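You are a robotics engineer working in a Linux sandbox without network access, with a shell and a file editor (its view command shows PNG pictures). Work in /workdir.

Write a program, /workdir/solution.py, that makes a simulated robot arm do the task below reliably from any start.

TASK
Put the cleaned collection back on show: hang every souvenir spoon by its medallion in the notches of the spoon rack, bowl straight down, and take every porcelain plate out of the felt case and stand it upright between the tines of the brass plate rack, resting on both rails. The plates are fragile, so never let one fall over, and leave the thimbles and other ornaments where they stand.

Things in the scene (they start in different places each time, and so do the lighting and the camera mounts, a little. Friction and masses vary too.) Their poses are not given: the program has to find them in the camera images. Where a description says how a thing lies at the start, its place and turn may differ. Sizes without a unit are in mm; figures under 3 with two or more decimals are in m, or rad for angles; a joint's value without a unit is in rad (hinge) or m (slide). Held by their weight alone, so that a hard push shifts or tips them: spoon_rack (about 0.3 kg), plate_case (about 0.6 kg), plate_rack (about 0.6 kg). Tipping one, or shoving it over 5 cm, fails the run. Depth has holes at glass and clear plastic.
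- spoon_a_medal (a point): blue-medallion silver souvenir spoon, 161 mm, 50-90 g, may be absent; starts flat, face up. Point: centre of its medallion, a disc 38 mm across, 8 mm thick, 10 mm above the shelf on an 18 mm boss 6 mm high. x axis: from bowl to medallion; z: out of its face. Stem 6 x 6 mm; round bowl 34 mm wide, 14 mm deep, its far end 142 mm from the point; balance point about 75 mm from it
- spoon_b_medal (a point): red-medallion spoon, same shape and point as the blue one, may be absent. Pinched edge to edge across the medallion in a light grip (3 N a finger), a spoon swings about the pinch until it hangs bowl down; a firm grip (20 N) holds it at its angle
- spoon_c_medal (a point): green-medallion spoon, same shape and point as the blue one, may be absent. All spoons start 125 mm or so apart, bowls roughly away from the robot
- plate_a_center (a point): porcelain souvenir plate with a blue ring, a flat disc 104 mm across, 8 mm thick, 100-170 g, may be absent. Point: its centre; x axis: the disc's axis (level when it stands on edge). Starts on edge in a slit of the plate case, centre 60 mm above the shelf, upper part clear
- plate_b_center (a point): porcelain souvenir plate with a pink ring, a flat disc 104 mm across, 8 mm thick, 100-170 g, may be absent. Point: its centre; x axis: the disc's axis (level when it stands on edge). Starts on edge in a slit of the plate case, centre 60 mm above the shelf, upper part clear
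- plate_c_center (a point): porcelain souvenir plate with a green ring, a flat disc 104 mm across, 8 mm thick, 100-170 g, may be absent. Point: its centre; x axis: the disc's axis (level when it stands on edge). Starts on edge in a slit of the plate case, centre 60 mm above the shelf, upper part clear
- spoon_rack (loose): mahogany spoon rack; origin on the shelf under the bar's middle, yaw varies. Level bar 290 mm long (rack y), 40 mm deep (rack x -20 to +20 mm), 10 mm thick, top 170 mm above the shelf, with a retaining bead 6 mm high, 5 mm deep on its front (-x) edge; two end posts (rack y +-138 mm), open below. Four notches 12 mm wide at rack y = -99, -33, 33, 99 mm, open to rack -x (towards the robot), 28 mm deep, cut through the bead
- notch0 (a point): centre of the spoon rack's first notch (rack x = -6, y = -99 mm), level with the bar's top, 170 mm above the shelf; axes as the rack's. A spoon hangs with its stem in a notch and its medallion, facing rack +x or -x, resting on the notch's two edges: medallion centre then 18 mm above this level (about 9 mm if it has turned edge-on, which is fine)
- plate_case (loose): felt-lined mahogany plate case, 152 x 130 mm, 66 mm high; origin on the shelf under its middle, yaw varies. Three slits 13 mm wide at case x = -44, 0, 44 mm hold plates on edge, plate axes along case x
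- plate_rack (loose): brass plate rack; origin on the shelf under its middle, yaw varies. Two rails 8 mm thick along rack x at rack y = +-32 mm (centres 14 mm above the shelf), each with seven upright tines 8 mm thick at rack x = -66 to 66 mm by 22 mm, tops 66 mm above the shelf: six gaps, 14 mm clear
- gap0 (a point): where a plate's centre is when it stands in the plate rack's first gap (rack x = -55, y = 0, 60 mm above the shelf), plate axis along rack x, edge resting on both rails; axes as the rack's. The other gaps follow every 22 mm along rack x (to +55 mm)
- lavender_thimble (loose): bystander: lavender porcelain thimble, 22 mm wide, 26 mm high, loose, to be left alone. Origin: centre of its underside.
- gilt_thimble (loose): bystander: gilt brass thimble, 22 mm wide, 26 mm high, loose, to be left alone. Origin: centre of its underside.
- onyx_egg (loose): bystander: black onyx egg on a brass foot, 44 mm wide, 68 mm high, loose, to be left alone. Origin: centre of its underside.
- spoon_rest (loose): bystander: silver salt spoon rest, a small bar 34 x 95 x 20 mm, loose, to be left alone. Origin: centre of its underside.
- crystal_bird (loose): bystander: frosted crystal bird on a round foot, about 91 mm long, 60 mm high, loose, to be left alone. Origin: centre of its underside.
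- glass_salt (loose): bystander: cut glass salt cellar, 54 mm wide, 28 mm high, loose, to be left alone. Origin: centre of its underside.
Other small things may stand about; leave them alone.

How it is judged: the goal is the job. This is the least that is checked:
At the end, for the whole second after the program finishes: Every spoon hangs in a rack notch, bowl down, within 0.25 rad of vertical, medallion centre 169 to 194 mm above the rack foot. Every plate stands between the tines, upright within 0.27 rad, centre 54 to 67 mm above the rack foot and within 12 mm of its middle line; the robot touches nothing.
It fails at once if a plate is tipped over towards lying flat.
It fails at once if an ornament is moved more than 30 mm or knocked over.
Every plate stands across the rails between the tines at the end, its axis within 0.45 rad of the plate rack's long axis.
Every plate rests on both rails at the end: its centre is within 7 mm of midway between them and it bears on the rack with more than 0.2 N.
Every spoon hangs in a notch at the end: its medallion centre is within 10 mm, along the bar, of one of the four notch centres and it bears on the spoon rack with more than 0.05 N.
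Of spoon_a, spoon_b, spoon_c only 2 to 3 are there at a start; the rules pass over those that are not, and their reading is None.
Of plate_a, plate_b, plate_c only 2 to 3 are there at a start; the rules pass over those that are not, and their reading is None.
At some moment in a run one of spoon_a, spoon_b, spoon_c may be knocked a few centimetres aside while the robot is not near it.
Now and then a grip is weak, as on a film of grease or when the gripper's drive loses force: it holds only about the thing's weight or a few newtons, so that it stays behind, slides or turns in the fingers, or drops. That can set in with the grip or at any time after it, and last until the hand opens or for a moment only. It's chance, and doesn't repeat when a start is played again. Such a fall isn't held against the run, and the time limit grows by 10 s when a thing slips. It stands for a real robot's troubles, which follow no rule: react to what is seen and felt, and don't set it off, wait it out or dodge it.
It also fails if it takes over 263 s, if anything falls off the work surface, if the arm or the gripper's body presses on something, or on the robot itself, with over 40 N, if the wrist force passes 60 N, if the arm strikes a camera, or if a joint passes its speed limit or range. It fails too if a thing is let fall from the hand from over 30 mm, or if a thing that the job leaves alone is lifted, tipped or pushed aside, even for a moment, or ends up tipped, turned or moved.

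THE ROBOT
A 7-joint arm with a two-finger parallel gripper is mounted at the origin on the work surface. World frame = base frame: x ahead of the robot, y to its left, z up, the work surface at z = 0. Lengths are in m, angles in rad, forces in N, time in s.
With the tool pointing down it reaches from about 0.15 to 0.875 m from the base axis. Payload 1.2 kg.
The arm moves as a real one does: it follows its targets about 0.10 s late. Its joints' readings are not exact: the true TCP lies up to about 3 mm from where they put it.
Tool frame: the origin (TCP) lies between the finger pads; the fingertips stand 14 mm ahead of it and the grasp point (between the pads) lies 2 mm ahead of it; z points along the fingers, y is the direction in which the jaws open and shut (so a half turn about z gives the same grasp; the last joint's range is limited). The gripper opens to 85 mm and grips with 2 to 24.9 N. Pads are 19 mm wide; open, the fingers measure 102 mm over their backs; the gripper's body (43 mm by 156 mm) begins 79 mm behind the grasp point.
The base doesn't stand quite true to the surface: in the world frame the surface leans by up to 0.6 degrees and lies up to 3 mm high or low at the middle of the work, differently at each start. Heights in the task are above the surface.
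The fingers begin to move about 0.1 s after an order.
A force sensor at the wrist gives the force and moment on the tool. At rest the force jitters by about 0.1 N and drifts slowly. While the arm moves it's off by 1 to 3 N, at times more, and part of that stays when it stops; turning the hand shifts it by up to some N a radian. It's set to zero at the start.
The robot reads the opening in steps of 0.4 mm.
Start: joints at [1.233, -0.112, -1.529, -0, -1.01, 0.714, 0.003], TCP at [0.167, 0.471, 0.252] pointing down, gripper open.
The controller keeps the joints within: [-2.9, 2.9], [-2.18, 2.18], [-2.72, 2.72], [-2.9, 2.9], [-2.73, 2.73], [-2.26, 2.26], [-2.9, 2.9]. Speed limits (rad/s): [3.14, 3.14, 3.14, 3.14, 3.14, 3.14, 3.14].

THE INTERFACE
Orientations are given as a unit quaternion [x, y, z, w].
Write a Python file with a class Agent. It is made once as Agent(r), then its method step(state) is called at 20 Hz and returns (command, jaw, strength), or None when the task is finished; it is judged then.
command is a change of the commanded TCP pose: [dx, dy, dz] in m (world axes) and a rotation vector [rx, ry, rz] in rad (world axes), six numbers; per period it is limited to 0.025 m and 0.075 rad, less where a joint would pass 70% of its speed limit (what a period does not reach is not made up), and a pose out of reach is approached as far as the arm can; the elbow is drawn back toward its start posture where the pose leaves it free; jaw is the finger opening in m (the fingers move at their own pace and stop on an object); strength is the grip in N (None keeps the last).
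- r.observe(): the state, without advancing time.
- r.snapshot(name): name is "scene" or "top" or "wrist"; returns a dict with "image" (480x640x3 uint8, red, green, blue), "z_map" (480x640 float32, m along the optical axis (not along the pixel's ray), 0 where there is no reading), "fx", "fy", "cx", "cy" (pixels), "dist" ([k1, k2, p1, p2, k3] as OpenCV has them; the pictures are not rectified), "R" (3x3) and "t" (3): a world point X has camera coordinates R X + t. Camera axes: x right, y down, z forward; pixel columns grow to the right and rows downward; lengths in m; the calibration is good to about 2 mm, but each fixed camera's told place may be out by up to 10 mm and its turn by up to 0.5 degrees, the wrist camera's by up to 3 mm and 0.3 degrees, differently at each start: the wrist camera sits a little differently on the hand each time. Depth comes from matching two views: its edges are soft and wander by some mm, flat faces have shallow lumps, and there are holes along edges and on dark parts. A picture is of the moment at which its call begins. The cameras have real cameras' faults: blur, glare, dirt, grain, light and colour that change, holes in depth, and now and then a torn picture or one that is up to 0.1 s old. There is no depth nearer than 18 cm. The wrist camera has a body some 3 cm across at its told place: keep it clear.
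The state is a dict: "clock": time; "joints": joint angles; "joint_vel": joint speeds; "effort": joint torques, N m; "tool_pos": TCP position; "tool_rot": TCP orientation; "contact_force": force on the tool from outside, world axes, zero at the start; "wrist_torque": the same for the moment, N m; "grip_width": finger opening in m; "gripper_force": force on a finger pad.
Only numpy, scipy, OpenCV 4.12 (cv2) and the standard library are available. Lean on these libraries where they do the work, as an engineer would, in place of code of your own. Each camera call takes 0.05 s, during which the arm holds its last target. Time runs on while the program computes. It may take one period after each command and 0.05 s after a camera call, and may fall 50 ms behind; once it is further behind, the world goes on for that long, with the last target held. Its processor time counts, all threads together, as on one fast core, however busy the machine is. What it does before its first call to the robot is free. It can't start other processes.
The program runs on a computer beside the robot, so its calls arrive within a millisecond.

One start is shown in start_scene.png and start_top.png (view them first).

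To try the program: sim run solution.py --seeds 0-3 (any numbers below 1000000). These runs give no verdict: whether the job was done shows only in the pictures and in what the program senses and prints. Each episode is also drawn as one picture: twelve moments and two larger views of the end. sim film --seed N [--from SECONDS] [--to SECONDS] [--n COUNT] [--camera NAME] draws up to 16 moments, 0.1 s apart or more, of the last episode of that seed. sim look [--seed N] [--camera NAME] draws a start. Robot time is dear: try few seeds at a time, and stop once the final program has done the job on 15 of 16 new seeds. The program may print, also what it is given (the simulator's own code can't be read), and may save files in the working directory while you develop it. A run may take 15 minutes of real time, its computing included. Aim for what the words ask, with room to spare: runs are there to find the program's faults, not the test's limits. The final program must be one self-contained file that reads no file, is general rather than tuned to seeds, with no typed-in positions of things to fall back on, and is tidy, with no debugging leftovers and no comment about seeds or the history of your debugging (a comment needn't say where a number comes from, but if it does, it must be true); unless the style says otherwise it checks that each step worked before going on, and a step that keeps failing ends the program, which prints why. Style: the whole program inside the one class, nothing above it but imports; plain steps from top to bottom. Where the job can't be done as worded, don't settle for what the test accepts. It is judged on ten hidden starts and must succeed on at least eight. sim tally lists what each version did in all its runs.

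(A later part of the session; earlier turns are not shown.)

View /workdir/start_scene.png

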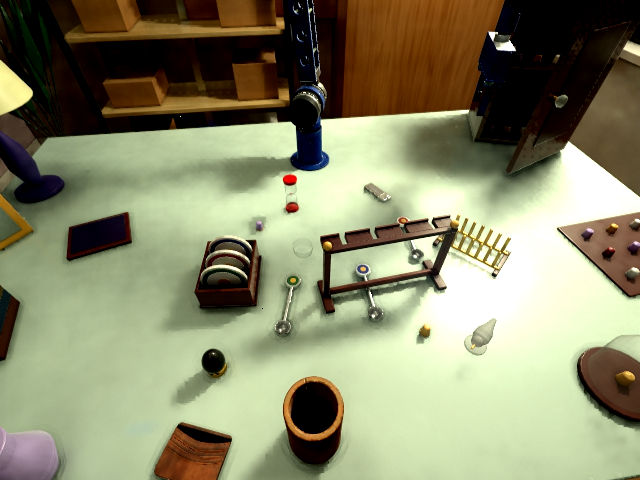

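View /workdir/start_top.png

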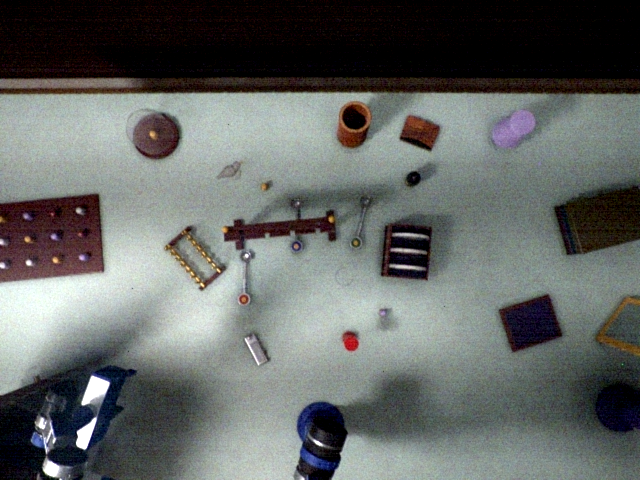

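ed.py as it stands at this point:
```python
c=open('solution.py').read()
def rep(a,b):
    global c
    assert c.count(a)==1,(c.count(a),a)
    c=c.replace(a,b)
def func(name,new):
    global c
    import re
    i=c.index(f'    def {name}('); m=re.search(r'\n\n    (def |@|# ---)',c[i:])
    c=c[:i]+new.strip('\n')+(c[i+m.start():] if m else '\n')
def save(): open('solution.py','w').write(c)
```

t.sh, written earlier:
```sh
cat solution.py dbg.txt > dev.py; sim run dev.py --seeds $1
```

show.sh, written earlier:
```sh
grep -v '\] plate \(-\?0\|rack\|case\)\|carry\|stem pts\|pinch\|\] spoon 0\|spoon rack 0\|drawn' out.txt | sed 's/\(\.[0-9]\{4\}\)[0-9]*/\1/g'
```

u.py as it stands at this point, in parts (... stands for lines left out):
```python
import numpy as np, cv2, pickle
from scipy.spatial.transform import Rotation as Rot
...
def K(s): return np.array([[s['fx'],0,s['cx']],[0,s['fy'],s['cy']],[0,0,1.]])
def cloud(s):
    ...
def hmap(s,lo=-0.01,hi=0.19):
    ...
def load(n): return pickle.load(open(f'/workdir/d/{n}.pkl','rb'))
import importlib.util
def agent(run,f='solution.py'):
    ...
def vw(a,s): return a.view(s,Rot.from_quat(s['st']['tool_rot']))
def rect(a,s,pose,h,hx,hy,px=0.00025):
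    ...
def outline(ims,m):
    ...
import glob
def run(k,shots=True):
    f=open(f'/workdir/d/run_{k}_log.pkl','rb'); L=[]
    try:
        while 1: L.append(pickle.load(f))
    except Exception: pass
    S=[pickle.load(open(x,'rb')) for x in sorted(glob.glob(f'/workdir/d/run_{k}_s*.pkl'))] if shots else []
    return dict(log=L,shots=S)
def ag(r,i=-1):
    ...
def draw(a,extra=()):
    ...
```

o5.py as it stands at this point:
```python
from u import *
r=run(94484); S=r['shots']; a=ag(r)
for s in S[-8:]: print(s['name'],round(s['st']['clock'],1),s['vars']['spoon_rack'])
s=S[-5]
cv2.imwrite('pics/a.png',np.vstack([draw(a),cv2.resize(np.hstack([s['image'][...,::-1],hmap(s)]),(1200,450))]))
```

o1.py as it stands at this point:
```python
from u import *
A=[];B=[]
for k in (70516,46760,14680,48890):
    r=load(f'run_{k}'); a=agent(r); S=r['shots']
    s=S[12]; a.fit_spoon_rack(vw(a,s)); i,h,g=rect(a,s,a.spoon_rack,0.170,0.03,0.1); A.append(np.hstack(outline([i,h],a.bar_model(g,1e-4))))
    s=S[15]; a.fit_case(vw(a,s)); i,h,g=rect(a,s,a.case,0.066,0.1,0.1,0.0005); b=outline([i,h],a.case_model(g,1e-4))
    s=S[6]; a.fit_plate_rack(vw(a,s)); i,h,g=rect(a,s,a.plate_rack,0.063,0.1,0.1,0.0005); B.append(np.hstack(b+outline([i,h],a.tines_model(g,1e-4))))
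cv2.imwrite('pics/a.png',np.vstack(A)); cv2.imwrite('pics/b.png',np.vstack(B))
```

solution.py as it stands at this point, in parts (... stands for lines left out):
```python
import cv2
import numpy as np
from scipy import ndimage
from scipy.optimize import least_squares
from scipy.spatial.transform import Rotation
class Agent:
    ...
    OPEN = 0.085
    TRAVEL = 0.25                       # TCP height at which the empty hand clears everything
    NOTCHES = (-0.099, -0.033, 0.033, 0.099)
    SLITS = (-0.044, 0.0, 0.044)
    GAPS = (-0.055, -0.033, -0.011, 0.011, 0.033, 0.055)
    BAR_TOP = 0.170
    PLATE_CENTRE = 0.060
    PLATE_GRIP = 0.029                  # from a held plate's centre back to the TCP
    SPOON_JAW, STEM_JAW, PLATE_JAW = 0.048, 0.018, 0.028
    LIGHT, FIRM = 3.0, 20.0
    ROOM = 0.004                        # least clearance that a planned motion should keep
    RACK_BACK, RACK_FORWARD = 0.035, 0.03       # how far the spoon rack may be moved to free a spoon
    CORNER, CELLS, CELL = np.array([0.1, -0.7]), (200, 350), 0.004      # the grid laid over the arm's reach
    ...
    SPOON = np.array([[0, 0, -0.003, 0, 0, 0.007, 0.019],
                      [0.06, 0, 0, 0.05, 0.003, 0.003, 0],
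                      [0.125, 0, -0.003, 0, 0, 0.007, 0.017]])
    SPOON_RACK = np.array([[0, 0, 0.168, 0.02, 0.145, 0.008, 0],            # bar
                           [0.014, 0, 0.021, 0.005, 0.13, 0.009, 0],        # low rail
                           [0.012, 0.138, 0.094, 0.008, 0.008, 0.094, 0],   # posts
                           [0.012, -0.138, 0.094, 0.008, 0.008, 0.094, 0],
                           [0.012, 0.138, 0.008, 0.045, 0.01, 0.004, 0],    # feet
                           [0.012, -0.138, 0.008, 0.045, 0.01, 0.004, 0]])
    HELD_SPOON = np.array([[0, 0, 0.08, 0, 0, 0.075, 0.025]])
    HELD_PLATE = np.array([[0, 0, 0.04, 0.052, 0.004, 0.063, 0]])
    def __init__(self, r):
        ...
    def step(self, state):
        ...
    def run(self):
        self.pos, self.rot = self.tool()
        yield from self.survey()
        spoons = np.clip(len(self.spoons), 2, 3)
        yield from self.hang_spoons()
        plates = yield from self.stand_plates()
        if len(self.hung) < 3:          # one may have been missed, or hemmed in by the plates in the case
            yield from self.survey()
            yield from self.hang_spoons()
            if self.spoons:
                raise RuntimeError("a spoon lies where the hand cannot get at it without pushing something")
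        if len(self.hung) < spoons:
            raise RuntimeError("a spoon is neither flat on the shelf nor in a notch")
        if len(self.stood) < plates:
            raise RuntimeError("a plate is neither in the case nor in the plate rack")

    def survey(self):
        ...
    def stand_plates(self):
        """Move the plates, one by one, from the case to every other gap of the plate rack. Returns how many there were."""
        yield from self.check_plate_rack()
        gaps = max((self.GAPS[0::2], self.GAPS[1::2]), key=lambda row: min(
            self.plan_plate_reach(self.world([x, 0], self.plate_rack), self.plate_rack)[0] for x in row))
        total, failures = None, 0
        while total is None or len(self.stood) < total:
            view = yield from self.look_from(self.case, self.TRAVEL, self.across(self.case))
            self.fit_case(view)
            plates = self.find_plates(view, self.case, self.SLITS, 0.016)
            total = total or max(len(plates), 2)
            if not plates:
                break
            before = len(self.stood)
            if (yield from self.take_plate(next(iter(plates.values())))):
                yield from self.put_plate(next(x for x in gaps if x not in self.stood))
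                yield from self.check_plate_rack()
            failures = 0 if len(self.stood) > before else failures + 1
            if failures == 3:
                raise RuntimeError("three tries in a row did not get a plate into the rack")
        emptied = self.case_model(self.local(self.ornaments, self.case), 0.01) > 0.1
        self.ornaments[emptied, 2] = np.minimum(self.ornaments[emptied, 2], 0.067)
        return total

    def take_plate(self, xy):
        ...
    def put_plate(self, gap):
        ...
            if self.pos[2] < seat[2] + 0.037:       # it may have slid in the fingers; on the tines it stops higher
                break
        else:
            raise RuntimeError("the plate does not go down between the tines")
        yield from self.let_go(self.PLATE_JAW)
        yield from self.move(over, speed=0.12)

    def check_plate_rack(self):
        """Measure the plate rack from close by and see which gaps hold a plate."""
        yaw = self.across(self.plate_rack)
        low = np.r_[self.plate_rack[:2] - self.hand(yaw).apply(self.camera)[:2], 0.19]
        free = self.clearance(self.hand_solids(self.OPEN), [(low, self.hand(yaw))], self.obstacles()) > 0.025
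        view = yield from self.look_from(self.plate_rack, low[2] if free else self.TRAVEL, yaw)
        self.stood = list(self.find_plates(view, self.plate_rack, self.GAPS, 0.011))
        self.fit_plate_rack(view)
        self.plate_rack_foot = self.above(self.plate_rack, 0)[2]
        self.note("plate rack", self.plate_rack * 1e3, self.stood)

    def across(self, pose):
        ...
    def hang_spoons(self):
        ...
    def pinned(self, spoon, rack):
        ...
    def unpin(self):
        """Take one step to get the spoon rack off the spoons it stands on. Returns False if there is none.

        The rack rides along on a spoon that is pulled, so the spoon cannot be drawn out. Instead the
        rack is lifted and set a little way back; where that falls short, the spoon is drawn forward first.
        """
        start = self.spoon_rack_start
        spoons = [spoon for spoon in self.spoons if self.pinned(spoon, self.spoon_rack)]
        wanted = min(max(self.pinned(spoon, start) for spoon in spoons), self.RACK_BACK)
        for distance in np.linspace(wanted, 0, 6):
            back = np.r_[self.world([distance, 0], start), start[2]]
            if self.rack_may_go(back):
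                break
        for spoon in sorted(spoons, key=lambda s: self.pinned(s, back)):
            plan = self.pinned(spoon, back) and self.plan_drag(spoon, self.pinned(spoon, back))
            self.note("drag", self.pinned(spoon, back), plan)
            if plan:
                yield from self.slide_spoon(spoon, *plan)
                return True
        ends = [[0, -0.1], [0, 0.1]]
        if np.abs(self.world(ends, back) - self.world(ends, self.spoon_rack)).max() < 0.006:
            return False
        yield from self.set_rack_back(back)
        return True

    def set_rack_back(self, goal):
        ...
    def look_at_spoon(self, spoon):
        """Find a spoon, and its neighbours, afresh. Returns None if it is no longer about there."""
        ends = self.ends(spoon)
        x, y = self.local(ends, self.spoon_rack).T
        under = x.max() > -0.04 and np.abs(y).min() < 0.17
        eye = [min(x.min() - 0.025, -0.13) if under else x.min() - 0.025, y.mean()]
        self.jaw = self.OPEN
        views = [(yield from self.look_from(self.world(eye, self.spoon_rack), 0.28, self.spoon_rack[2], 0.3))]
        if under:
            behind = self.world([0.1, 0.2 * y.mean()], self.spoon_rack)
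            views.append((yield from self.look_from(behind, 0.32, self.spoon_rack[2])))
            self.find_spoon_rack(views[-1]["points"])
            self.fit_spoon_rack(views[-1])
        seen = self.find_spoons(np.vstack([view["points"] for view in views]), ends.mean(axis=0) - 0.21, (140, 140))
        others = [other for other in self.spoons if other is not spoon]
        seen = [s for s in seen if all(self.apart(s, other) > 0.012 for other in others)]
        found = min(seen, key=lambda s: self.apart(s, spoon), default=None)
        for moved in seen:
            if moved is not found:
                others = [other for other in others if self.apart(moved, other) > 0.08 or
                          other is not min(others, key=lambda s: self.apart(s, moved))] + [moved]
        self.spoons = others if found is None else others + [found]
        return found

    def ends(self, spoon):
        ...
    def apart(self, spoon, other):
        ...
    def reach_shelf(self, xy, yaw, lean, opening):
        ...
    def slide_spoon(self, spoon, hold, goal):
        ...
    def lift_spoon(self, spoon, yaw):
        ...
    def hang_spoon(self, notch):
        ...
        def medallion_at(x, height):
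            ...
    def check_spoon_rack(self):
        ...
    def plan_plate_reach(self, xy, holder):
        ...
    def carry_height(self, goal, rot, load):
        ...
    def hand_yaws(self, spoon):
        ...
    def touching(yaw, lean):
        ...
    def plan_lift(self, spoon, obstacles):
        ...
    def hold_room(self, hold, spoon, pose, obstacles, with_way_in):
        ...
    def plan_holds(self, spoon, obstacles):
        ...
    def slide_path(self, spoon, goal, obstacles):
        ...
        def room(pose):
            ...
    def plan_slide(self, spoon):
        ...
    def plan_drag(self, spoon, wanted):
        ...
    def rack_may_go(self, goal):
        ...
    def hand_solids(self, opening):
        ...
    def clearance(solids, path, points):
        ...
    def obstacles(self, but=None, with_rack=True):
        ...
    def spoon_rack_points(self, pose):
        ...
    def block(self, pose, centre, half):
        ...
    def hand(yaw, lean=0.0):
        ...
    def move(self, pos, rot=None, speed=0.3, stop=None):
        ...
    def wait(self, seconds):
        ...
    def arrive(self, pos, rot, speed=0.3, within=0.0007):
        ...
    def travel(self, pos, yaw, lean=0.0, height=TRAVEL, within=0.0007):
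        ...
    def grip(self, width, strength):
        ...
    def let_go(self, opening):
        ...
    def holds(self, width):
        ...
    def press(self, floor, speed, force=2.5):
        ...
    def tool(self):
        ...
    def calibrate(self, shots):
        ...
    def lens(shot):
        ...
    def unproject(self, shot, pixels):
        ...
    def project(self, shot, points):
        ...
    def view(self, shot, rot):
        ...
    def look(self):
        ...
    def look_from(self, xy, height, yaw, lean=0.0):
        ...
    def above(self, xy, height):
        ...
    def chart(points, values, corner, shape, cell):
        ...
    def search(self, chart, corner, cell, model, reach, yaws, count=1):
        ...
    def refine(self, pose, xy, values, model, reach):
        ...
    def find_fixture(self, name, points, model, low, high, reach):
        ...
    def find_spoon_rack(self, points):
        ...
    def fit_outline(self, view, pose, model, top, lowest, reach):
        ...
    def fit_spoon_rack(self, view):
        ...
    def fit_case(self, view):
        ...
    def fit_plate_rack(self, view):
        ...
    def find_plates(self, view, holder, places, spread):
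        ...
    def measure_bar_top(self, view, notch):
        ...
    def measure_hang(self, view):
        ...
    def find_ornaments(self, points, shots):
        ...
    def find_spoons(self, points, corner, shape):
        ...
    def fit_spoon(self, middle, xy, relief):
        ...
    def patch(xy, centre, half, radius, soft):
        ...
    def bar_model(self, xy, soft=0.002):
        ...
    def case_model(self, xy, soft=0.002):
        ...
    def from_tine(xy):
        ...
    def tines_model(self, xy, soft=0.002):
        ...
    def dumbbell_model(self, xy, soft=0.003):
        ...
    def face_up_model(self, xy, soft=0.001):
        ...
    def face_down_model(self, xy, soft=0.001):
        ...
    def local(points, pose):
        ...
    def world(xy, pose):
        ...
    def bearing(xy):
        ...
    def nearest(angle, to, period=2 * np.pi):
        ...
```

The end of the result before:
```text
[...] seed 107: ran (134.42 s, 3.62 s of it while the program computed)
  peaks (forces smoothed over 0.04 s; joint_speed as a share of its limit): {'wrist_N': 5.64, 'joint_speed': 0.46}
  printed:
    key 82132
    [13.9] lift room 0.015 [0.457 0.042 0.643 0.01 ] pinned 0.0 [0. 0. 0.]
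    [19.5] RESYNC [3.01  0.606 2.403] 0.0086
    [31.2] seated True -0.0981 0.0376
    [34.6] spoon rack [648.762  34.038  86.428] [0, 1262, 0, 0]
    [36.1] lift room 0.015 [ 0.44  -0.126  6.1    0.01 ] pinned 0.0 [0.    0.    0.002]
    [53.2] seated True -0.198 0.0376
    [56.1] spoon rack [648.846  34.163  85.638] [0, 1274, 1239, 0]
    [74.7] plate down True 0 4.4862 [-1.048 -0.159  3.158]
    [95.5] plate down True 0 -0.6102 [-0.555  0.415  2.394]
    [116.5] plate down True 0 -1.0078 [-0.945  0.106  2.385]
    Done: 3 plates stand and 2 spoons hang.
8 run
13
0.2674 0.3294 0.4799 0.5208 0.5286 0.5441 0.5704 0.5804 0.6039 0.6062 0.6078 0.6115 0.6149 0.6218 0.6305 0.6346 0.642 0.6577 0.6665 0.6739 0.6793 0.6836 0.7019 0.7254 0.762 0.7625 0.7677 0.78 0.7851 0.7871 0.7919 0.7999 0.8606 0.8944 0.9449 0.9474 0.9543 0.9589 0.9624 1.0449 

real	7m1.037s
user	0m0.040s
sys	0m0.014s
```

```bash
cd /workdir; awk '/^seed 10[67]:/{p=1} p' out.txt | grep 'plate' | cut -c1-110; cat > ends.py <<'E'
from u import *
import re
T=open('out.txt').read(); o=[]
for seed,k in re.findall(r'seed (\d+): .*?key (\d+)',T,re.S):
    F=sorted(glob.glob(f'd/run_{k}_s*.pkl')); s=pickle.load(open(F[-2],'rb'))
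    if s['name']!='scene': continue
    a=agent(s); row=[]
    for p,h,w in ((a.spoon_rack,0.11,110),(a.plate_rack,0.05,55)):
        c=a.project(s,np.array([[*p[:2],h]]))[0]; row.append(cv2.resize(cv2.getRectSubPix(s['image'],(2*w,int(1.5*w)),tuple(c))[...,::-1],(440,330),interpolation=cv2.INTER_CUBIC))
    P,ok=cloud(s); P=P[ok]; L=np.c_[a.local(P,a.spoon_rack),P[:,2]]; ang=[]
    for y in a.hung:
        m=(abs(L[:,1]-y)<0.03)&(abs(L[:,0])<0.035); top=L[m&(L[:,2]>0.19)&(L[:,2]<0.22)&(abs(L[:,1]-y)<0.024)]; bot=L[m&(abs(L[:,2]-0.064)<0.016)&(abs(L[:,1]-y)<0.024)]
        d=np.median(top,0)-np.median(bot,0); ang.append(round(float(np.arctan2(np.hypot(*d[:2]),d[2])),2))
    print(seed,'spoon tilt',ang)
    im=np.hstack(row); cv2.putText(im,seed,(5,25),0,0.9,(0,0,255),2); o.append(im)
if len(o)%2: o.append(o[0]*0)
cv2.imwrite('pics/a.png',np.vstack([np.hstack(o[i:i+2]) for i in range(0,len(o),2)]))
E
python3 ends.py
```

View /workdir/pics/a.png

```text
    [12.6] plate case 0.9067 [ 0.564 -0.348 -0.454]
    [12.6] plate rack 0.598 [0.324 0.364 0.733]
    [75.2] plate rack [325.888 362.567 731.647] []
    [79.0] plate -0.044 1988 [  1.945  -0.786 112.082]
    [79.0] plate 0.0 1730 [ -0.841  -1.542 112.36 ]
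    [79.0] plate 0.044 2236 [ -1.431  -0.778 111.935]
    [83.5] plate grasp False 0 0.0079 [-0.355 -1.028  1.073]
    [92.3] plate down True 0 -0.7033 [ 0.438 -0.652  3.315]
    [97.2] plate -0.055 3832 [  1.842  -1.046 111.739]
    [97.2] plate rack [325.659 362.028 734.257] [-0.055]
    [101.0] plate 0.0 1698 [ -0.677  -1.199 112.267]
    [101.0] plate 0.044 2201 [ -1.255  -0.722 112.014]
    [105.4] plate grasp False 0 0.0079 [-0.079 -1.068  1.296]
    [114.4] plate down True 0 -0.5533 [ 0.25  -0.582  3.49 ]
    [119.3] plate -0.055 3863 [  2.302  -0.016 111.772]
    [119.3] plate -0.011 2577 [ -0.404  -0.538 112.014]
    [119.3] plate rack [325.659 362.028 734.257] [-0.055, -0.011]
    [123.1] plate 0.044 2182 [ -1.155  -1.18  111.823]
    [127.5] plate grasp False 0 0.0079 [-0.373 -0.981  0.931]
    [135.4] plate down True 0 12.0627 [-1.169 -0.488  6.819]
    [139.7] plate -0.055 3824 [  2.365  -0.241 111.786]
    [139.7] plate -0.011 2600 [ -0.4    -0.362 112.022]
    [139.7] plate 0.033 3382 [ -1.705  -0.585 111.973]
    [139.7] plate rack [325.659 362.028 734.257] [-0.055, -0.011, 0.033]
    Done: 3 plates stand and 3 spoons hang.
    [9.9] plate case 0.8775 [ 0.544 -0.384 -0.454]
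    [9.9] plate rack 0.6487 [0.476 0.272 0.663]
    [59.0] plate rack [476.553 270.531 671.904] []
    [62.4] plate -0.044 1978 [  1.737  -1.176 112.008]
    [62.4] plate 0.0 1740 [ -1.136  -2.067 112.578]
    [62.4] plate 0.044 2274 [ -0.955   0.832 112.328]
    [66.6] plate grasp False 0 0.0079 [-0.048  1.103  0.436]
    [74.7] plate down True 0 4.4862 [-1.048 -0.159  3.158]
    [79.0] plate -0.055 3530 [  2.591  -0.754 111.854]
    [79.0] plate rack [476.236 270.28  671.971] [-0.055]
    [82.4] plate 0.0 1614 [ -1.013  -1.758 112.488]
    [82.4] plate 0.044 2217 [ -0.688   0.815 112.374]
    [86.8] plate grasp False 0 0.0079 [-0.022  0.619  0.654]
    [95.5] plate down True 0 -0.6102 [-0.555  0.415  2.394]
    [99.9] plate -0.055 3699 [  2.884  -0.675 112.119]
    [99.9] plate -0.011 2359 [  0.01   -0.26  112.205]
    [99.9] plate rack [476.236 270.28  671.971] [-0.055, -0.011]
    [103.3] plate 0.044 2234 [ -0.596   1.086 112.254]
    [107.7] plate grasp False 0 0.0079 [0.199 1.044 1.485]
    [116.5] plate down True 0 -1.0078 [-0.945  0.106  2.385]
    [120.7] plate -0.055 3647 [  2.904  -0.368 112.126]
    [120.7] plate -0.011 2488 [  0.045  -0.141 112.299]
    [120.7] plate 0.033 3252 [ -1.042  -0.264 112.09 ]
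    [120.7] plate rack [476.236 270.28  671.971] [-0.055, -0.011, 0.033]
    Done: 3 plates stand and 2 spoons hang.
100 spoon tilt [0.04, 0.03, 0.04]
101 spoon tilt [0.02, 0.02]
102 spoon tilt [0.03, 0.05, 0.05]
103 spoon tilt [0.02, 0.03, 0.01]
104 spoon tilt [0.04, 0.03]
105 spoon tilt [0.05, 0.06]
106 spoon tilt [0.03, 0.02, 0.03]
107 spoon tilt [0.02, 0.03]
```

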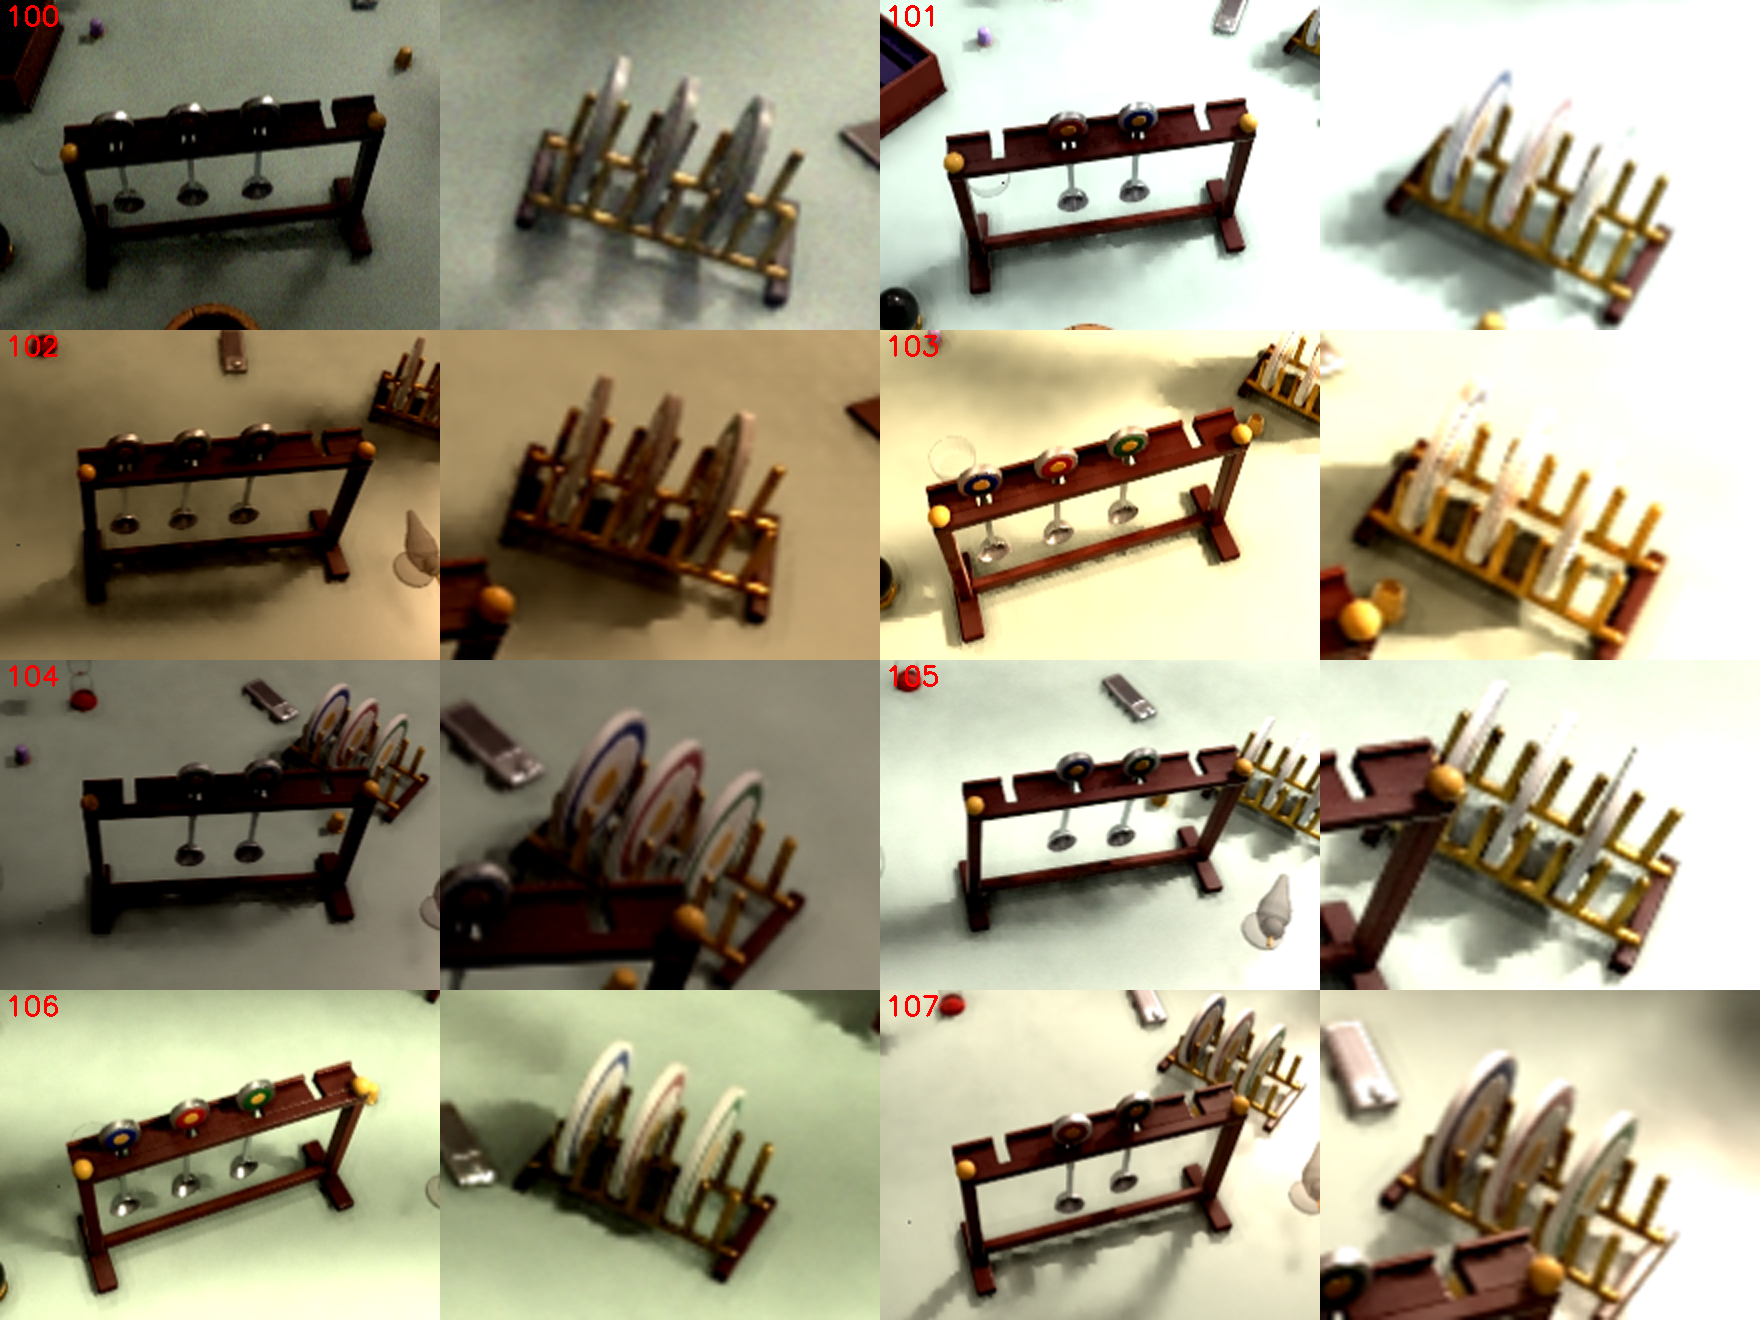

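```bash
cd /workdir; python3 - <<'E'
from ed import *
rep('''        plates = yield from self.stand_plates()
''','''        plates = yield from self.stand_plates()
        yield from self.check_spoon_rack()
''')
rep('''        yield from self.check_plate_rack()
        gaps = max((self.GAPS[0::2], self.GAPS[1::2]), key=lambda row: min(
            self.plan_plate_reach(self.world([x, 0], self.plate_rack), self.plate_rack)[0] for x in row))
''','''        room = {x: self.plan_plate_reach(self.world([x, 0], self.plate_rack), self.plate_rack)[0] for x in self.GAPS}
        gaps = max(self.GAPS[0::2], self.GAPS[1::2], key=lambda row: min(room[x] for x in row))
        yield from self.check_plate_rack(gaps)
''')
rep("                yield from self.check_plate_rack()","                yield from self.check_plate_rack(gaps)")
rep('''    def check_plate_rack(self):
        """Measure the plate rack from close by and see which gaps hold a plate."""''','''    def check_plate_rack(self, gaps):
        """Measure the plate rack from close by and see which of `gaps` hold a plate."""''')
rep("self.plate_rack, self.GAPS, 0.011)","self.plate_rack, gaps)")
rep("self.SLITS, 0.016)","self.SLITS)")
func('find_plates','''
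    def find_plates(self, view, holder, places):
        """The plates standing right down at `places` along a holder's x axis, as {place: xy of the centre}."""
        points = view["points"]
        rims = points[(points[:, 2] > 0.088) & (points[:, 2] < 0.14)]
        xy = self.local(rims, holder)
        plates = {}
        for x in places:
            mine = np.all(np.abs(xy - [x, 0]) < (0.018, 0.055), axis=1)
            if mine.sum() > 150 and abs(np.percentile(rims[mine, 2], 90) - 0.112) < 0.007:
                y = np.percentile(xy[mine, 1], [2, 98]).mean()
                self.note("plate", x, mine.sum(), np.array([np.median(xy[mine, 0]) - x, y, np.percentile(rims[mine, 2], 90)]) * 1e3)
                plates[x] = self.world([x, np.clip(y, -0.003, 0.003)], holder)
        return plates
''')
rep('''        for spoon in sorted(spoons, key=lambda s: self.pinned(s, back)):
            plan = self.pinned(spoon, back) and self.plan_drag(spoon, self.pinned(spoon, back))
''','''        ends = [[0, -0.1], [0, 0.1]]
        is_back = np.abs(self.world(ends, back) - self.world(ends, self.spoon_rack)).max() < 0.006
        if is_back:
            back = self.spoon_rack
        for spoon in sorted(spoons, key=lambda s: self.pinned(s, back)):
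            short = self.pinned(spoon, back)
            plan = self.plan_drag(spoon, max(short, 0.012)) if short else None
''')
rep('''        ends = [[0, -0.1], [0, 0.1]]
        if np.abs(self.world(ends, back) - self.world(ends, self.spoon_rack)).max() < 0.006:
            return False
        yield from self.set_rack_back(back)
        return True
''','''        if not is_back:
            yield from self.set_rack_back(back)
        return not is_back
''')
rep('''        for distance in np.linspace(wanted, 0, 6):
            back = np.r_[self.world([distance, 0], start), start[2]]
            if self.rack_may_go(back):
                break
''','''        places = (np.r_[self.world([distance, 0], start), start[2]] for distance in np.linspace(wanted, 0, 6))
        back = next((place for place in places if self.rack_may_go(place)), self.spoon_rack)
''')
rep('''            if moved is not found:
                others = [other for other in others if self.apart(moved, other) > 0.08 or
                          other is not min(others, key=lambda s: self.apart(s, moved))] + [moved]
''','''            if moved is not found:
                others.sort(key=lambda other: self.apart(other, moved))
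                was_known = others and self.apart(others[0], moved) < 0.11
                others = [moved] + (others[1:] if was_known else others)
''')
save()
E
sed -i "s/            self._log=open(f'\/workdir\/d\/run_{self._key}_log.pkl','wb')/&\n            _pk.dump([self.r.r.snapshot(n) for n in ('scene','top')],open(f'\/workdir\/d\/run_{self._key}_first.pkl','wb'))/" dbg.txt
rm d/run_*; time sh t.sh 0,6,21,34,37,15,52,1 > out.txt; sh show.sh | grep -v 'shelf False True\|\] hang\|grasp False\|spoon rack \['; python3 ends.py; cat > diff.py <<'E'
from u import *
import re
T=open('out.txt').read(); o=[]
for seed,k in re.findall(r'seed (\d+): .*?key (\d+)',T,re.S):
    F=sorted(glob.glob(f'd/run_{k}_s*.pkl')); s=pickle.load(open(F[-2],'rb')); f=load(f'run_{k}_first')[0]
    g=[cv2.cvtColor(x['image'],cv2.COLOR_RGB2GRAY).astype(np.float32) for x in (f,s)]; g=[x/np.median(x[150:400,130:560])*170 for x in g]
    im=cv2.resize(np.dstack([g[0],g[0],g[1]]).clip(0,255).astype(np.uint8)[150:400,130:560],None,fx=2,fy=2); cv2.putText(im,seed,(5,25),0,0.9,(0,0,255),2); o.append(im)
cv2.imwrite('pics/b.png',np.vstack([np.hstack(o[i:i+2]) for i in range(0,len(o),2)]))
E
python3 diff.py
```

View /workdir/pics/b.png

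```text
seed 0: ran (146.42 s, 2.73 s of it while the program computed)
  peaks (forces smoothed over 0.04 s; joint_speed as a share of its limit): {'wrist_N': 3.81, 'joint_speed': 0.45}
  printed:
    key 42454
    [11.6] RESYNC [1.654 2.077 4.271] 0.0105
    [16.8] lift room 0.015 [ 0.509 -0.014  0.026  0.01 ] pinned 0.0 [0. 0. 0.]
    [31.8] seated True 1.1179 0.0376
    [36.2] lift room 0.015 [0.543 0.216 0.417 0.01 ] pinned 0.0 [ 0.001 -0.    -0.001]
    [51.9] seated True 3.6524 0.0376
    [56.4] lift room 0.0082 [ 0.5   -0.124  6.186  0.01 ] pinned 0.0 [ 0. -0. -0.]
    [71.9] seated True 0.9619 0.0376
    [94.8] plate down True 0 -0.2322 [-0.129 -3.12   2.757]
    [116.0] plate down True 0 -0.3102 [-0.262 -2.663  2.535]
    [137.6] plate down True 0 -0.359 [-0.089 -2.295  2.323]
    Done: 3 plates stand and 3 spoons hang.
seed 6: ran (154.78 s, 3.53 s of it while the program computed)
  peaks (forces smoothed over 0.04 s; joint_speed as a share of its limit): {'wrist_N': 4.08, 'joint_speed': 0.45}
  printed:
    key 1405
    [5.8] RESYNC [3.396 1.757 4.522] 0.012
    [15.9] lift room 0.015 [ 0.517 -0.036  0.053  0.01 ] pinned 0.0 [0. 0. 0.]
    [31.3] seated True 0.4317 0.0376
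    [35.9] lift room 0.015 [ 0.499 -0.102  6.193  0.01 ] pinned 0.0 [ 0.001 -0.    -0.003]
    [51.5] seated True 0.1288 0.0376
    [55.9] lift room 0.0 [0.519 0.246 0.564 0.01 ] pinned 0.0 [ 0.001 -0.    -0.002]
    [55.9] slide ((0.07, 0.5641, 0), array([0.519, 0.196, 0.564, 0.01 ]))
    [67.5] lift room 0.013 [0.52  0.195 0.559 0.01 ] pinned 0.0 [ 0.001 -0.    -0.002]
    [83.1] seated True 0.155 0.0376
    [105.0] plate down True 0 0.3858 [-0.597 -1.274  3.051]
    [125.7] plate down True 0 -0.0884 [-0.864 -1.422  3.534]
    [146.4] plate down True 0 -0.4079 [-0.515 -1.216  2.147]
    Done: 3 plates stand and 3 spoons hang.
seed 21: ran (142.51 s, 2.91 s of it while the program computed)
  peaks (forces smoothed over 0.04 s; joint_speed as a share of its limit): {'wrist_N': 5.48, 'joint_speed': 0.41}
  printed:
    key 25414
    [5.8] RESYNC [3.552 1.93  4.515] 0.0127
    [16.1] lift room 0.015 [ 0.49  -0.068  6.173  0.01 ] pinned 0.0 [0. 0. 0.]
    [30.8] seated True 0.1699 0.0376
    [35.5] lift room 0.015 [0.521 0.154 0.199 0.01 ] pinned 0.0 [0.    0.    0.005]
    [51.3] seated True 0.1729 0.0376
    [55.7] lift room 0.015 [0.456 0.07  0.178 0.01 ] pinned 0.0 [0.    0.    0.006]
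    [70.5] seated True -0.0135 0.0376
    [93.0] plate down True 0 1.0244 [-0.785 -0.691  2.645]
    [113.2] plate down True 0 0.1188 [-0.126 -1.549  3.029]
    [133.6] plate down True 0 -0.7606 [-0.148 -1.306  2.516]
    Done: 3 plates stand and 3 spoons hang.
seed 34: ran (147.9 s, 3.4 s of it while the program computed)
  peaks (forces smoothed over 0.04 s; joint_speed as a share of its limit): {'wrist_N': 5.5, 'joint_speed': 0.43}
  printed:
    key 32745
    [5.8] RESYNC [2.333 2.296 4.539] 0.0117
    [15.8] lift room 0.015 [0.503 0.148 5.962 0.01 ] pinned 0.0 [0. 0. 0.]
    [30.9] seated True 0.0869 0.0376
    [35.2] lift room 0.015 [0.508 0.003 0.343 0.01 ] pinned 0.0 [0.001 0.    0.004]
    [52.2] seated True 0.5393 0.0376
    [56.6] lift room 0.015 [ 0.438 -0.1    0.371  0.01 ] pinned 0.0 [0.001 0.    0.003]
    [71.1] seated True 0.4559 0.0376
    [94.6] plate down True 0 -0.0161 [-0.653 -0.748  2.806]
    [116.4] plate down True 0 -0.5527 [-0.29  -0.896  2.416]
    [138.5] plate down True 0 -1.0582 [-0.633 -1.302  2.314]
    Done: 3 plates stand and 3 spoons hang.
seed 37: ran (137.47 s, 3.52 s of it while the program computed)
  peaks (forces smoothed over 0.04 s; joint_speed as a share of its limit): {'wrist_N': 5.77, 'joint_speed': 0.44}
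  printed:
    key 48457
    [9.8] RESYNC [0.733 2.897 4.771] 0.0125
    [20.8] lift room 0.015 [ 0.541 -0.14   0.178  0.01 ] pinned 0.0 [ 0.001 -0.     0.005]
    [35.8] seated True -0.0253 0.0376
    [40.4] lift room 0.013 [0.448 0.212 6.106 0.01 ] pinned 0.0 [0.    0.    0.002]
    [55.1] seated True -0.5616 0.0376
    [77.0] plate down True 0 4.457 [-0.023 -0.289  2.977]
    [97.6] plate down True 0 -0.3633 [ 0.858 -0.713  2.565]
    [118.6] plate down True 0 -1.0887 [ 0.454 -0.223  1.945]
    Done: 3 plates stand and 2 spoons hang.
seed 15: ran (144.12 s, 3.62 s of it while the program computed)
  peaks (forces smoothed over 0.04 s; joint_speed as a share of its limit): {'wrist_N': 5.77, 'joint_speed': 0.43}
  printed:
    key 28424
    [11.8] RESYNC [1.935 1.997 4.258] 0.0107
    [17.5] lift room 0.015 [0.447 0.092 6.09  0.01 ] pinned 0.0 [0. 0. 0.]
    [32.1] seated True 1.1103 0.0376
    [36.7] lift room 0.0 [ 0.529 -0.145  6.147  0.01 ] pinned 0.0 [ 0.001 -0.     0.002]
    [36.7] slide ((0.07, -0.1360, 0), array([ 0.504, -0.12 ,  6.147,  0.01 ]))
    [47.1] lift room 0.0137 [ 0.505 -0.119  6.146  0.01 ] pinned 0.0 [ 0.001 -0.     0.002]
    [62.4] seated True 1.3858 0.0376
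    [84.3] plate down True 0 -0.0803 [-0.482 -0.047  1.684]
    [105.0] plate down True 0 -0.0564 [-0.177 -1.37   2.778]
    [125.8] plate down True 0 -0.0236 [ 0.029 -1.246  2.877]
    Done: 3 plates stand and 2 spoons hang.
seed 52: ran (204.73 s, 6.48 s of it while the program computed)
  peaks (forces smoothed over 0.04 s; joint_speed as a share of its limit): {'wrist_N': 6.31, 'joint_speed': 0.48}
  printed:
    key 29047
    [5.8] RESYNC [3.379 1.854 4.497] 0.0119
    [17.0] lift room 0.0 [0.54  0.018 6.233 0.01 ] pinned 0.0737 [ 0.001 -0.    -0.003]
    [17.0] drag 0.0393 ((0, -0.0504, 0.55), array([0.51 , 0.022, 6.233, 0.01 ]))
    [29.7] lift room 0.0 [0.51  0.021 6.234 0.01 ] pinned 0.0716 [-0.023  0.003 -0.159]
    [29.7] drag 0.0091 None
    [35.3] rack grip 0.0396
    [44.5] lift room -0.0004 [0.511 0.021 6.232 0.01 ] pinned 0.0096 [ 0.035 -0.005 -0.008]
    [44.5] drag 0.0096 ((0, -0.0511, 0.3), array([0.499, 0.023, 6.232, 0.01 ]))
    [55.4] lift room 0.0079 [ 0.554 -0.171  5.804  0.01 ] pinned 0.0 [ 0.035 -0.005 -0.008]
    [70.6] seated True -0.3527 0.0376
    [74.9] lift room 0.015 [0.418 0.081 0.296 0.01 ] pinned 0.0 [ 0.027 -0.004 -0.059]
    [90.7] seated True 0.4073 0.0376
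    [96.7] lift room -0.0006 [ 0.501  0.02  -0.042  0.01 ] pinned 0.0097 [ 0.027 -0.004 -0.058]
    [96.7] drag 0.0 None
    [102.1] rack grip 0.04
    [111.1] lift room 0.0101 [ 0.501  0.02  -0.044  0.01 ] pinned 0.0 [ 0.036 -0.006  0.001]
    [127.4] seated True 0.1834 0.0376
    [151.4] plate down True 0 0.0099 [-0.357 -0.429  3.573]
    [173.7] plate down True 0 -0.2966 [-0.141 -0.466  3.   ]
    [196.0] plate down True 0 -0.664 [ 0.035 -0.342  2.88 ]
    Done: 3 plates stand and 3 spoons hang.
seed 1: ran (248.65 s, 10.25 s of it while the program computed)
  peaks (forces smoothed over 0.04 s; joint_speed as a share of its limit): {'wrist_N': 6.25, 'joint_speed': 0.47}
  printed:
    key 61715
    [5.8] RESYNC [2.348 2.237 4.568] 0.012
    [18.1] lift room -0.0424 [ 0.523 -0.089  0.12   0.01 ] pinned 0.122 [ 0.001 -0.    -0.   ]
    [18.1] drag 0.0258 ((0, 0.2402, 0.55), array([ 0.442, -0.041,  0.24 ,  0.01 ]))
    [30.9] lift room -0.0413 [ 0.516 -0.087  0.102  0.01 ] pinned 0.1322 [-0.018 -0.     0.143]
    [30.9] drag 0.0 None
    [30.9] drag 0.0821 ((0.07, 0.1017, -0.3), array([ 0.5  , -0.088,  0.102,  0.01 ]))
    [42.8] lift room -0.0428 [ 0.499 -0.085  0.105  0.01 ] pinned 0.1299 [-0.031 -0.001  0.074]
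    [42.8] drag 0.0 None
    [42.8] drag 0.0646 None
    [48.3] rack grip 0.04
    [57.9] lift room 0.0 [ 0.495 -0.084  0.1    0.01 ] pinned 0.0586 [ 0.037 -0.002 -0.001]
    [57.9] drag 0.0586 ((0, -0.2503, 0.55), array([ 0.445, -0.1  ,  0.1  ,  0.01 ]))
    [71.0] lift room -0.0002 [ 0.445 -0.101  0.094  0.01 ] pinned 0.0528 [-0.003 -0.016 -0.378]
    [71.0] drag 0.0 None
    [71.0] drag 0.0123 ((0, -0.6061, 0.55), array([ 0.434, -0.095,  0.094,  0.01 ]))
    [83.5] lift room -0.0023 [ 0.436 -0.097  0.138  0.01 ] pinned 0.0502 [-0.011 -0.008 -0.468]
    [83.5] drag 0.0 None
    [83.5] drag 0.0 None
    [89.0] rack grip 0.04
    [97.6] lift room 0.0018 [ 0.436 -0.096  0.112  0.01 ] pinned 0.0 [ 0.036 -0.002  0.   ]
    [97.6] slide ((0.07, 0.1118, 0.55), array([ 0.411, -0.121,  0.112,  0.01 ]))
    [110.9] lift room 0.015 [ 0.428 -0.044  0.308  0.01 ] pinned 0.0 [ 0.037 -0.003 -0.002]
    [126.1] seated True 0.8559 0.0376
    [130.7] lift room 0.015 [0.484 0.159 0.268 0.01 ] pinned 0.0 [ 0.037 -0.002  0.001]
    [146.1] seated True 0.2925 0.0376
    [152.0] lift room 0.015 [ 0.413 -0.122  0.107  0.01 ] pinned 0.0 [ 0.037 -0.003  0.   ]
    [166.6] seated True 0.6754 0.0376
    [189.4] plate down True 0 0.4797 [-1.534  0.188  2.582]
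    [210.8] plate down True 0 -0.1292 [-1.22   0.979  2.668]
    [239.8] plate down True 0 -0.7737 [-1.737  0.46   1.806]
    Done: 3 plates stand and 3 spoons hang.
8 run
0 spoon tilt [0.03, 0.03, 0.05]
6 spoon tilt [0.02, 0.02, 0.03]
21 spoon tilt [0.04, 0.06, 0.03]
34 spoon tilt [0.01, 0.03, 0.02]
37 spoon tilt [0.02, 0.03]
15 spoon tilt [0.05, 0.02]
52 spoon tilt [0.04, 0.03, 0.03]
1 spoon tilt [0.04, 0.04, 0.05]

real	9m35.002s
user	0m0.037s
sys	0m0.014s
```

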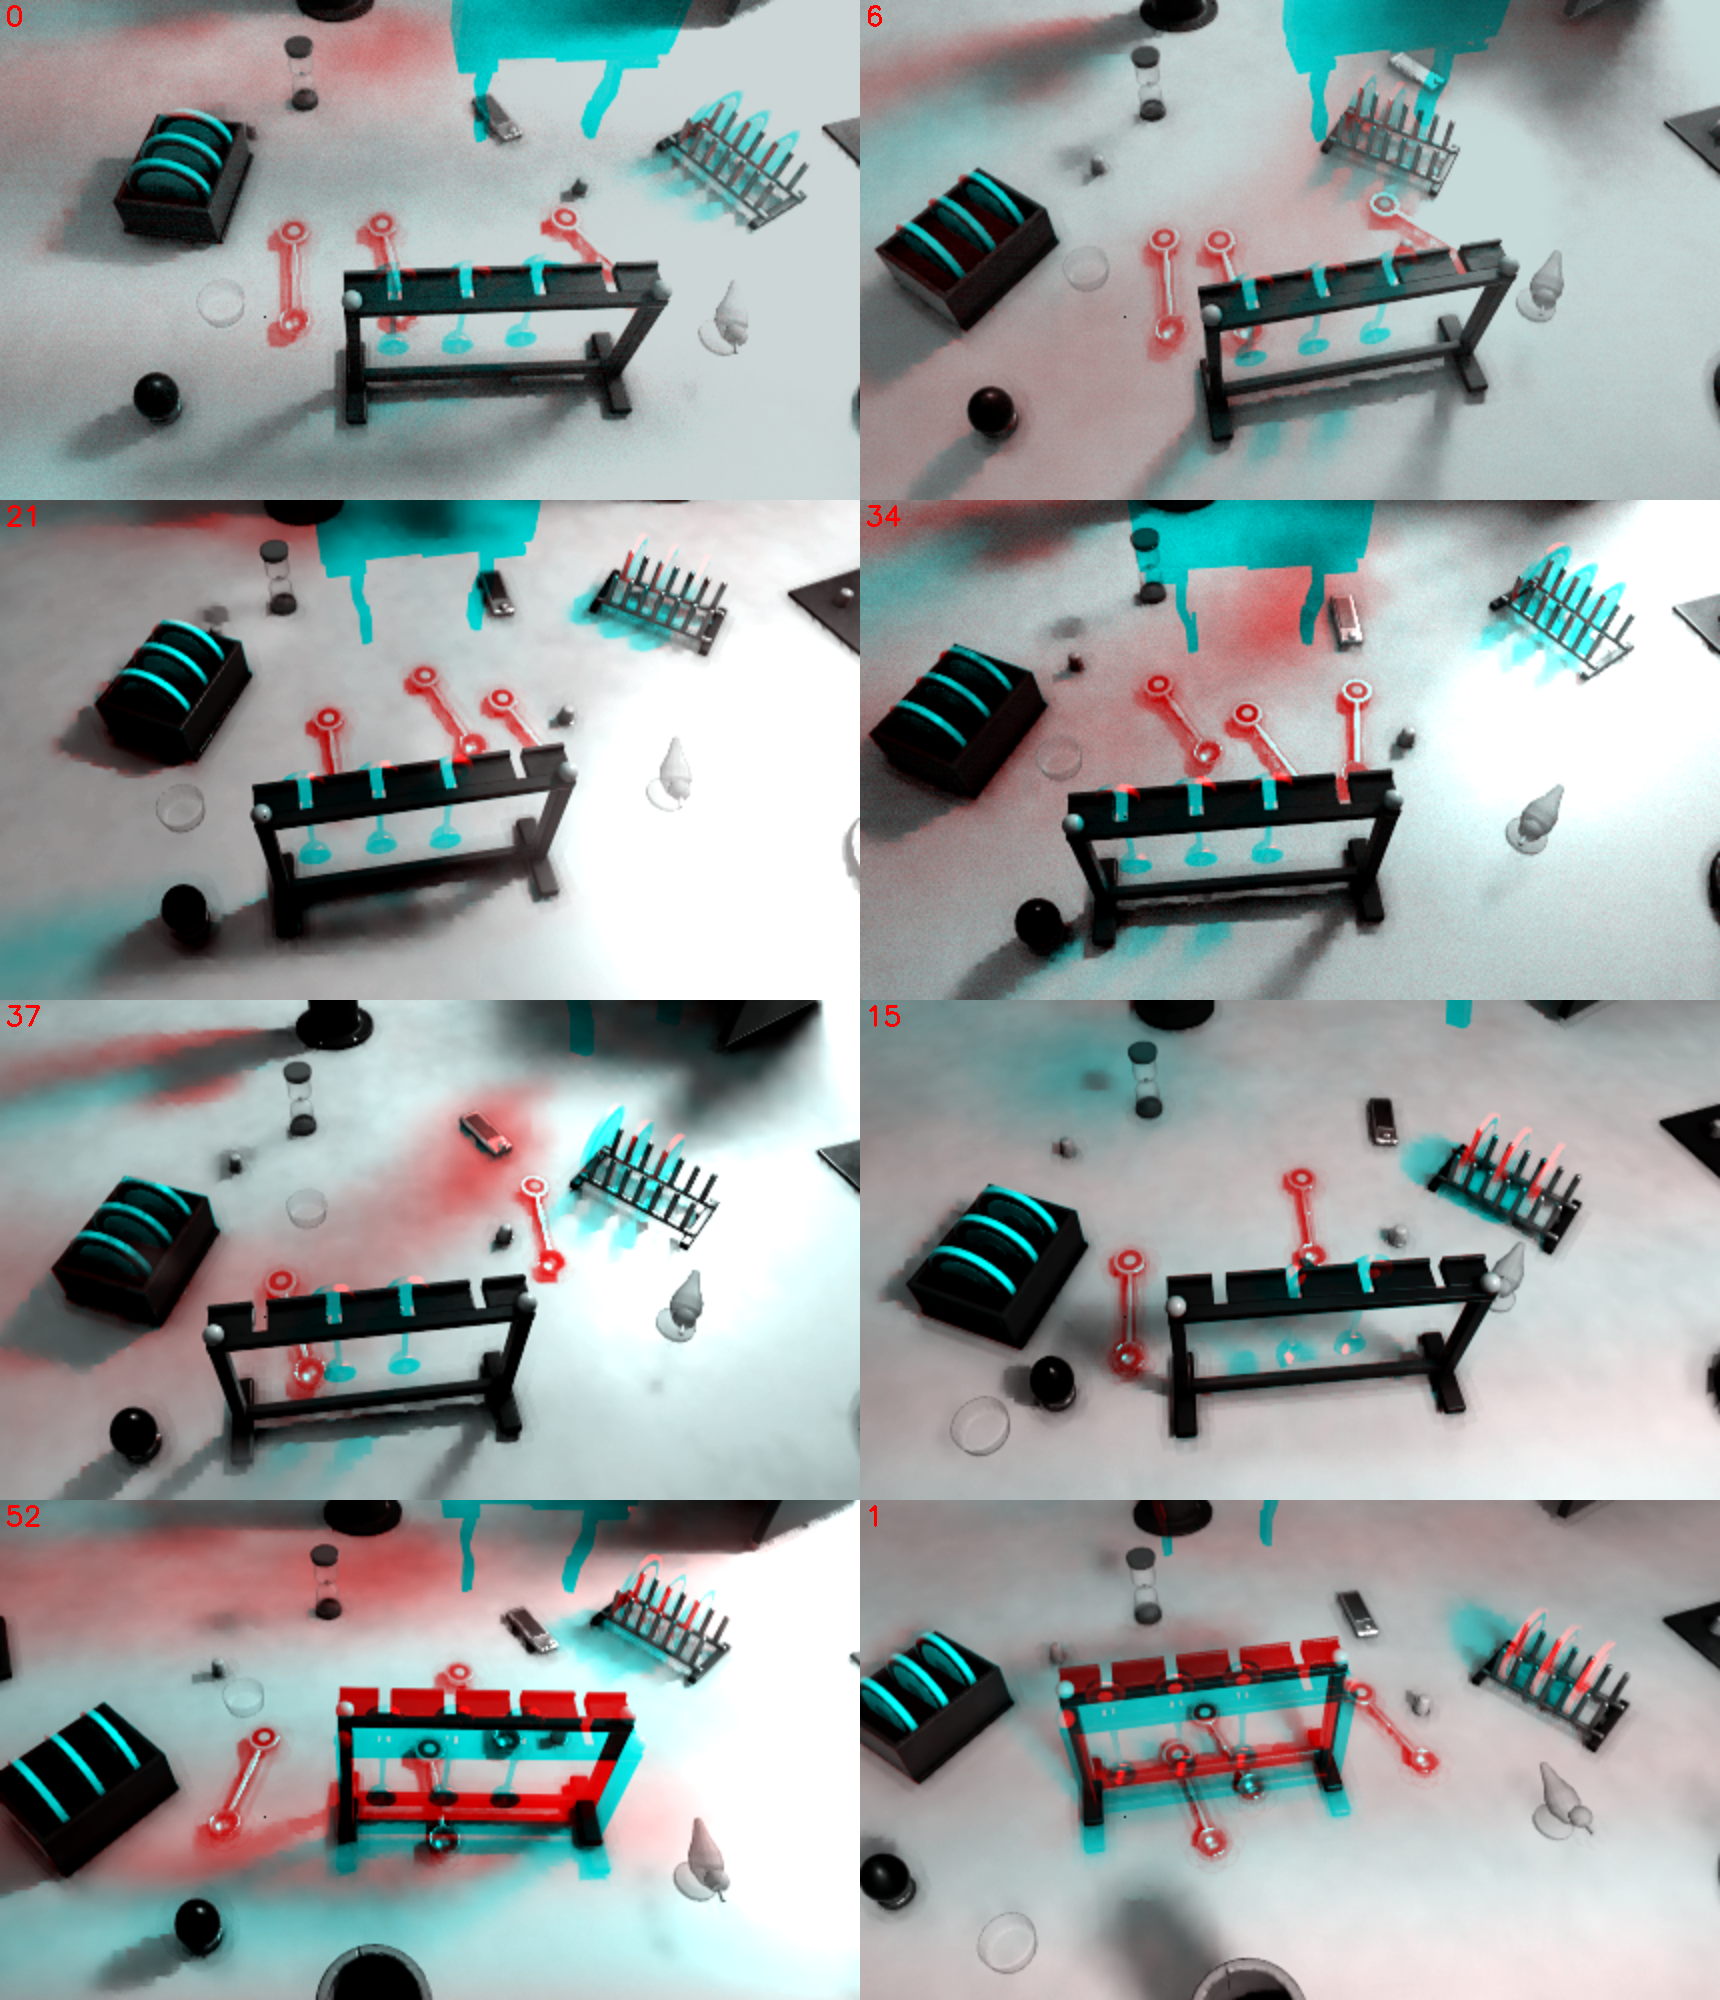

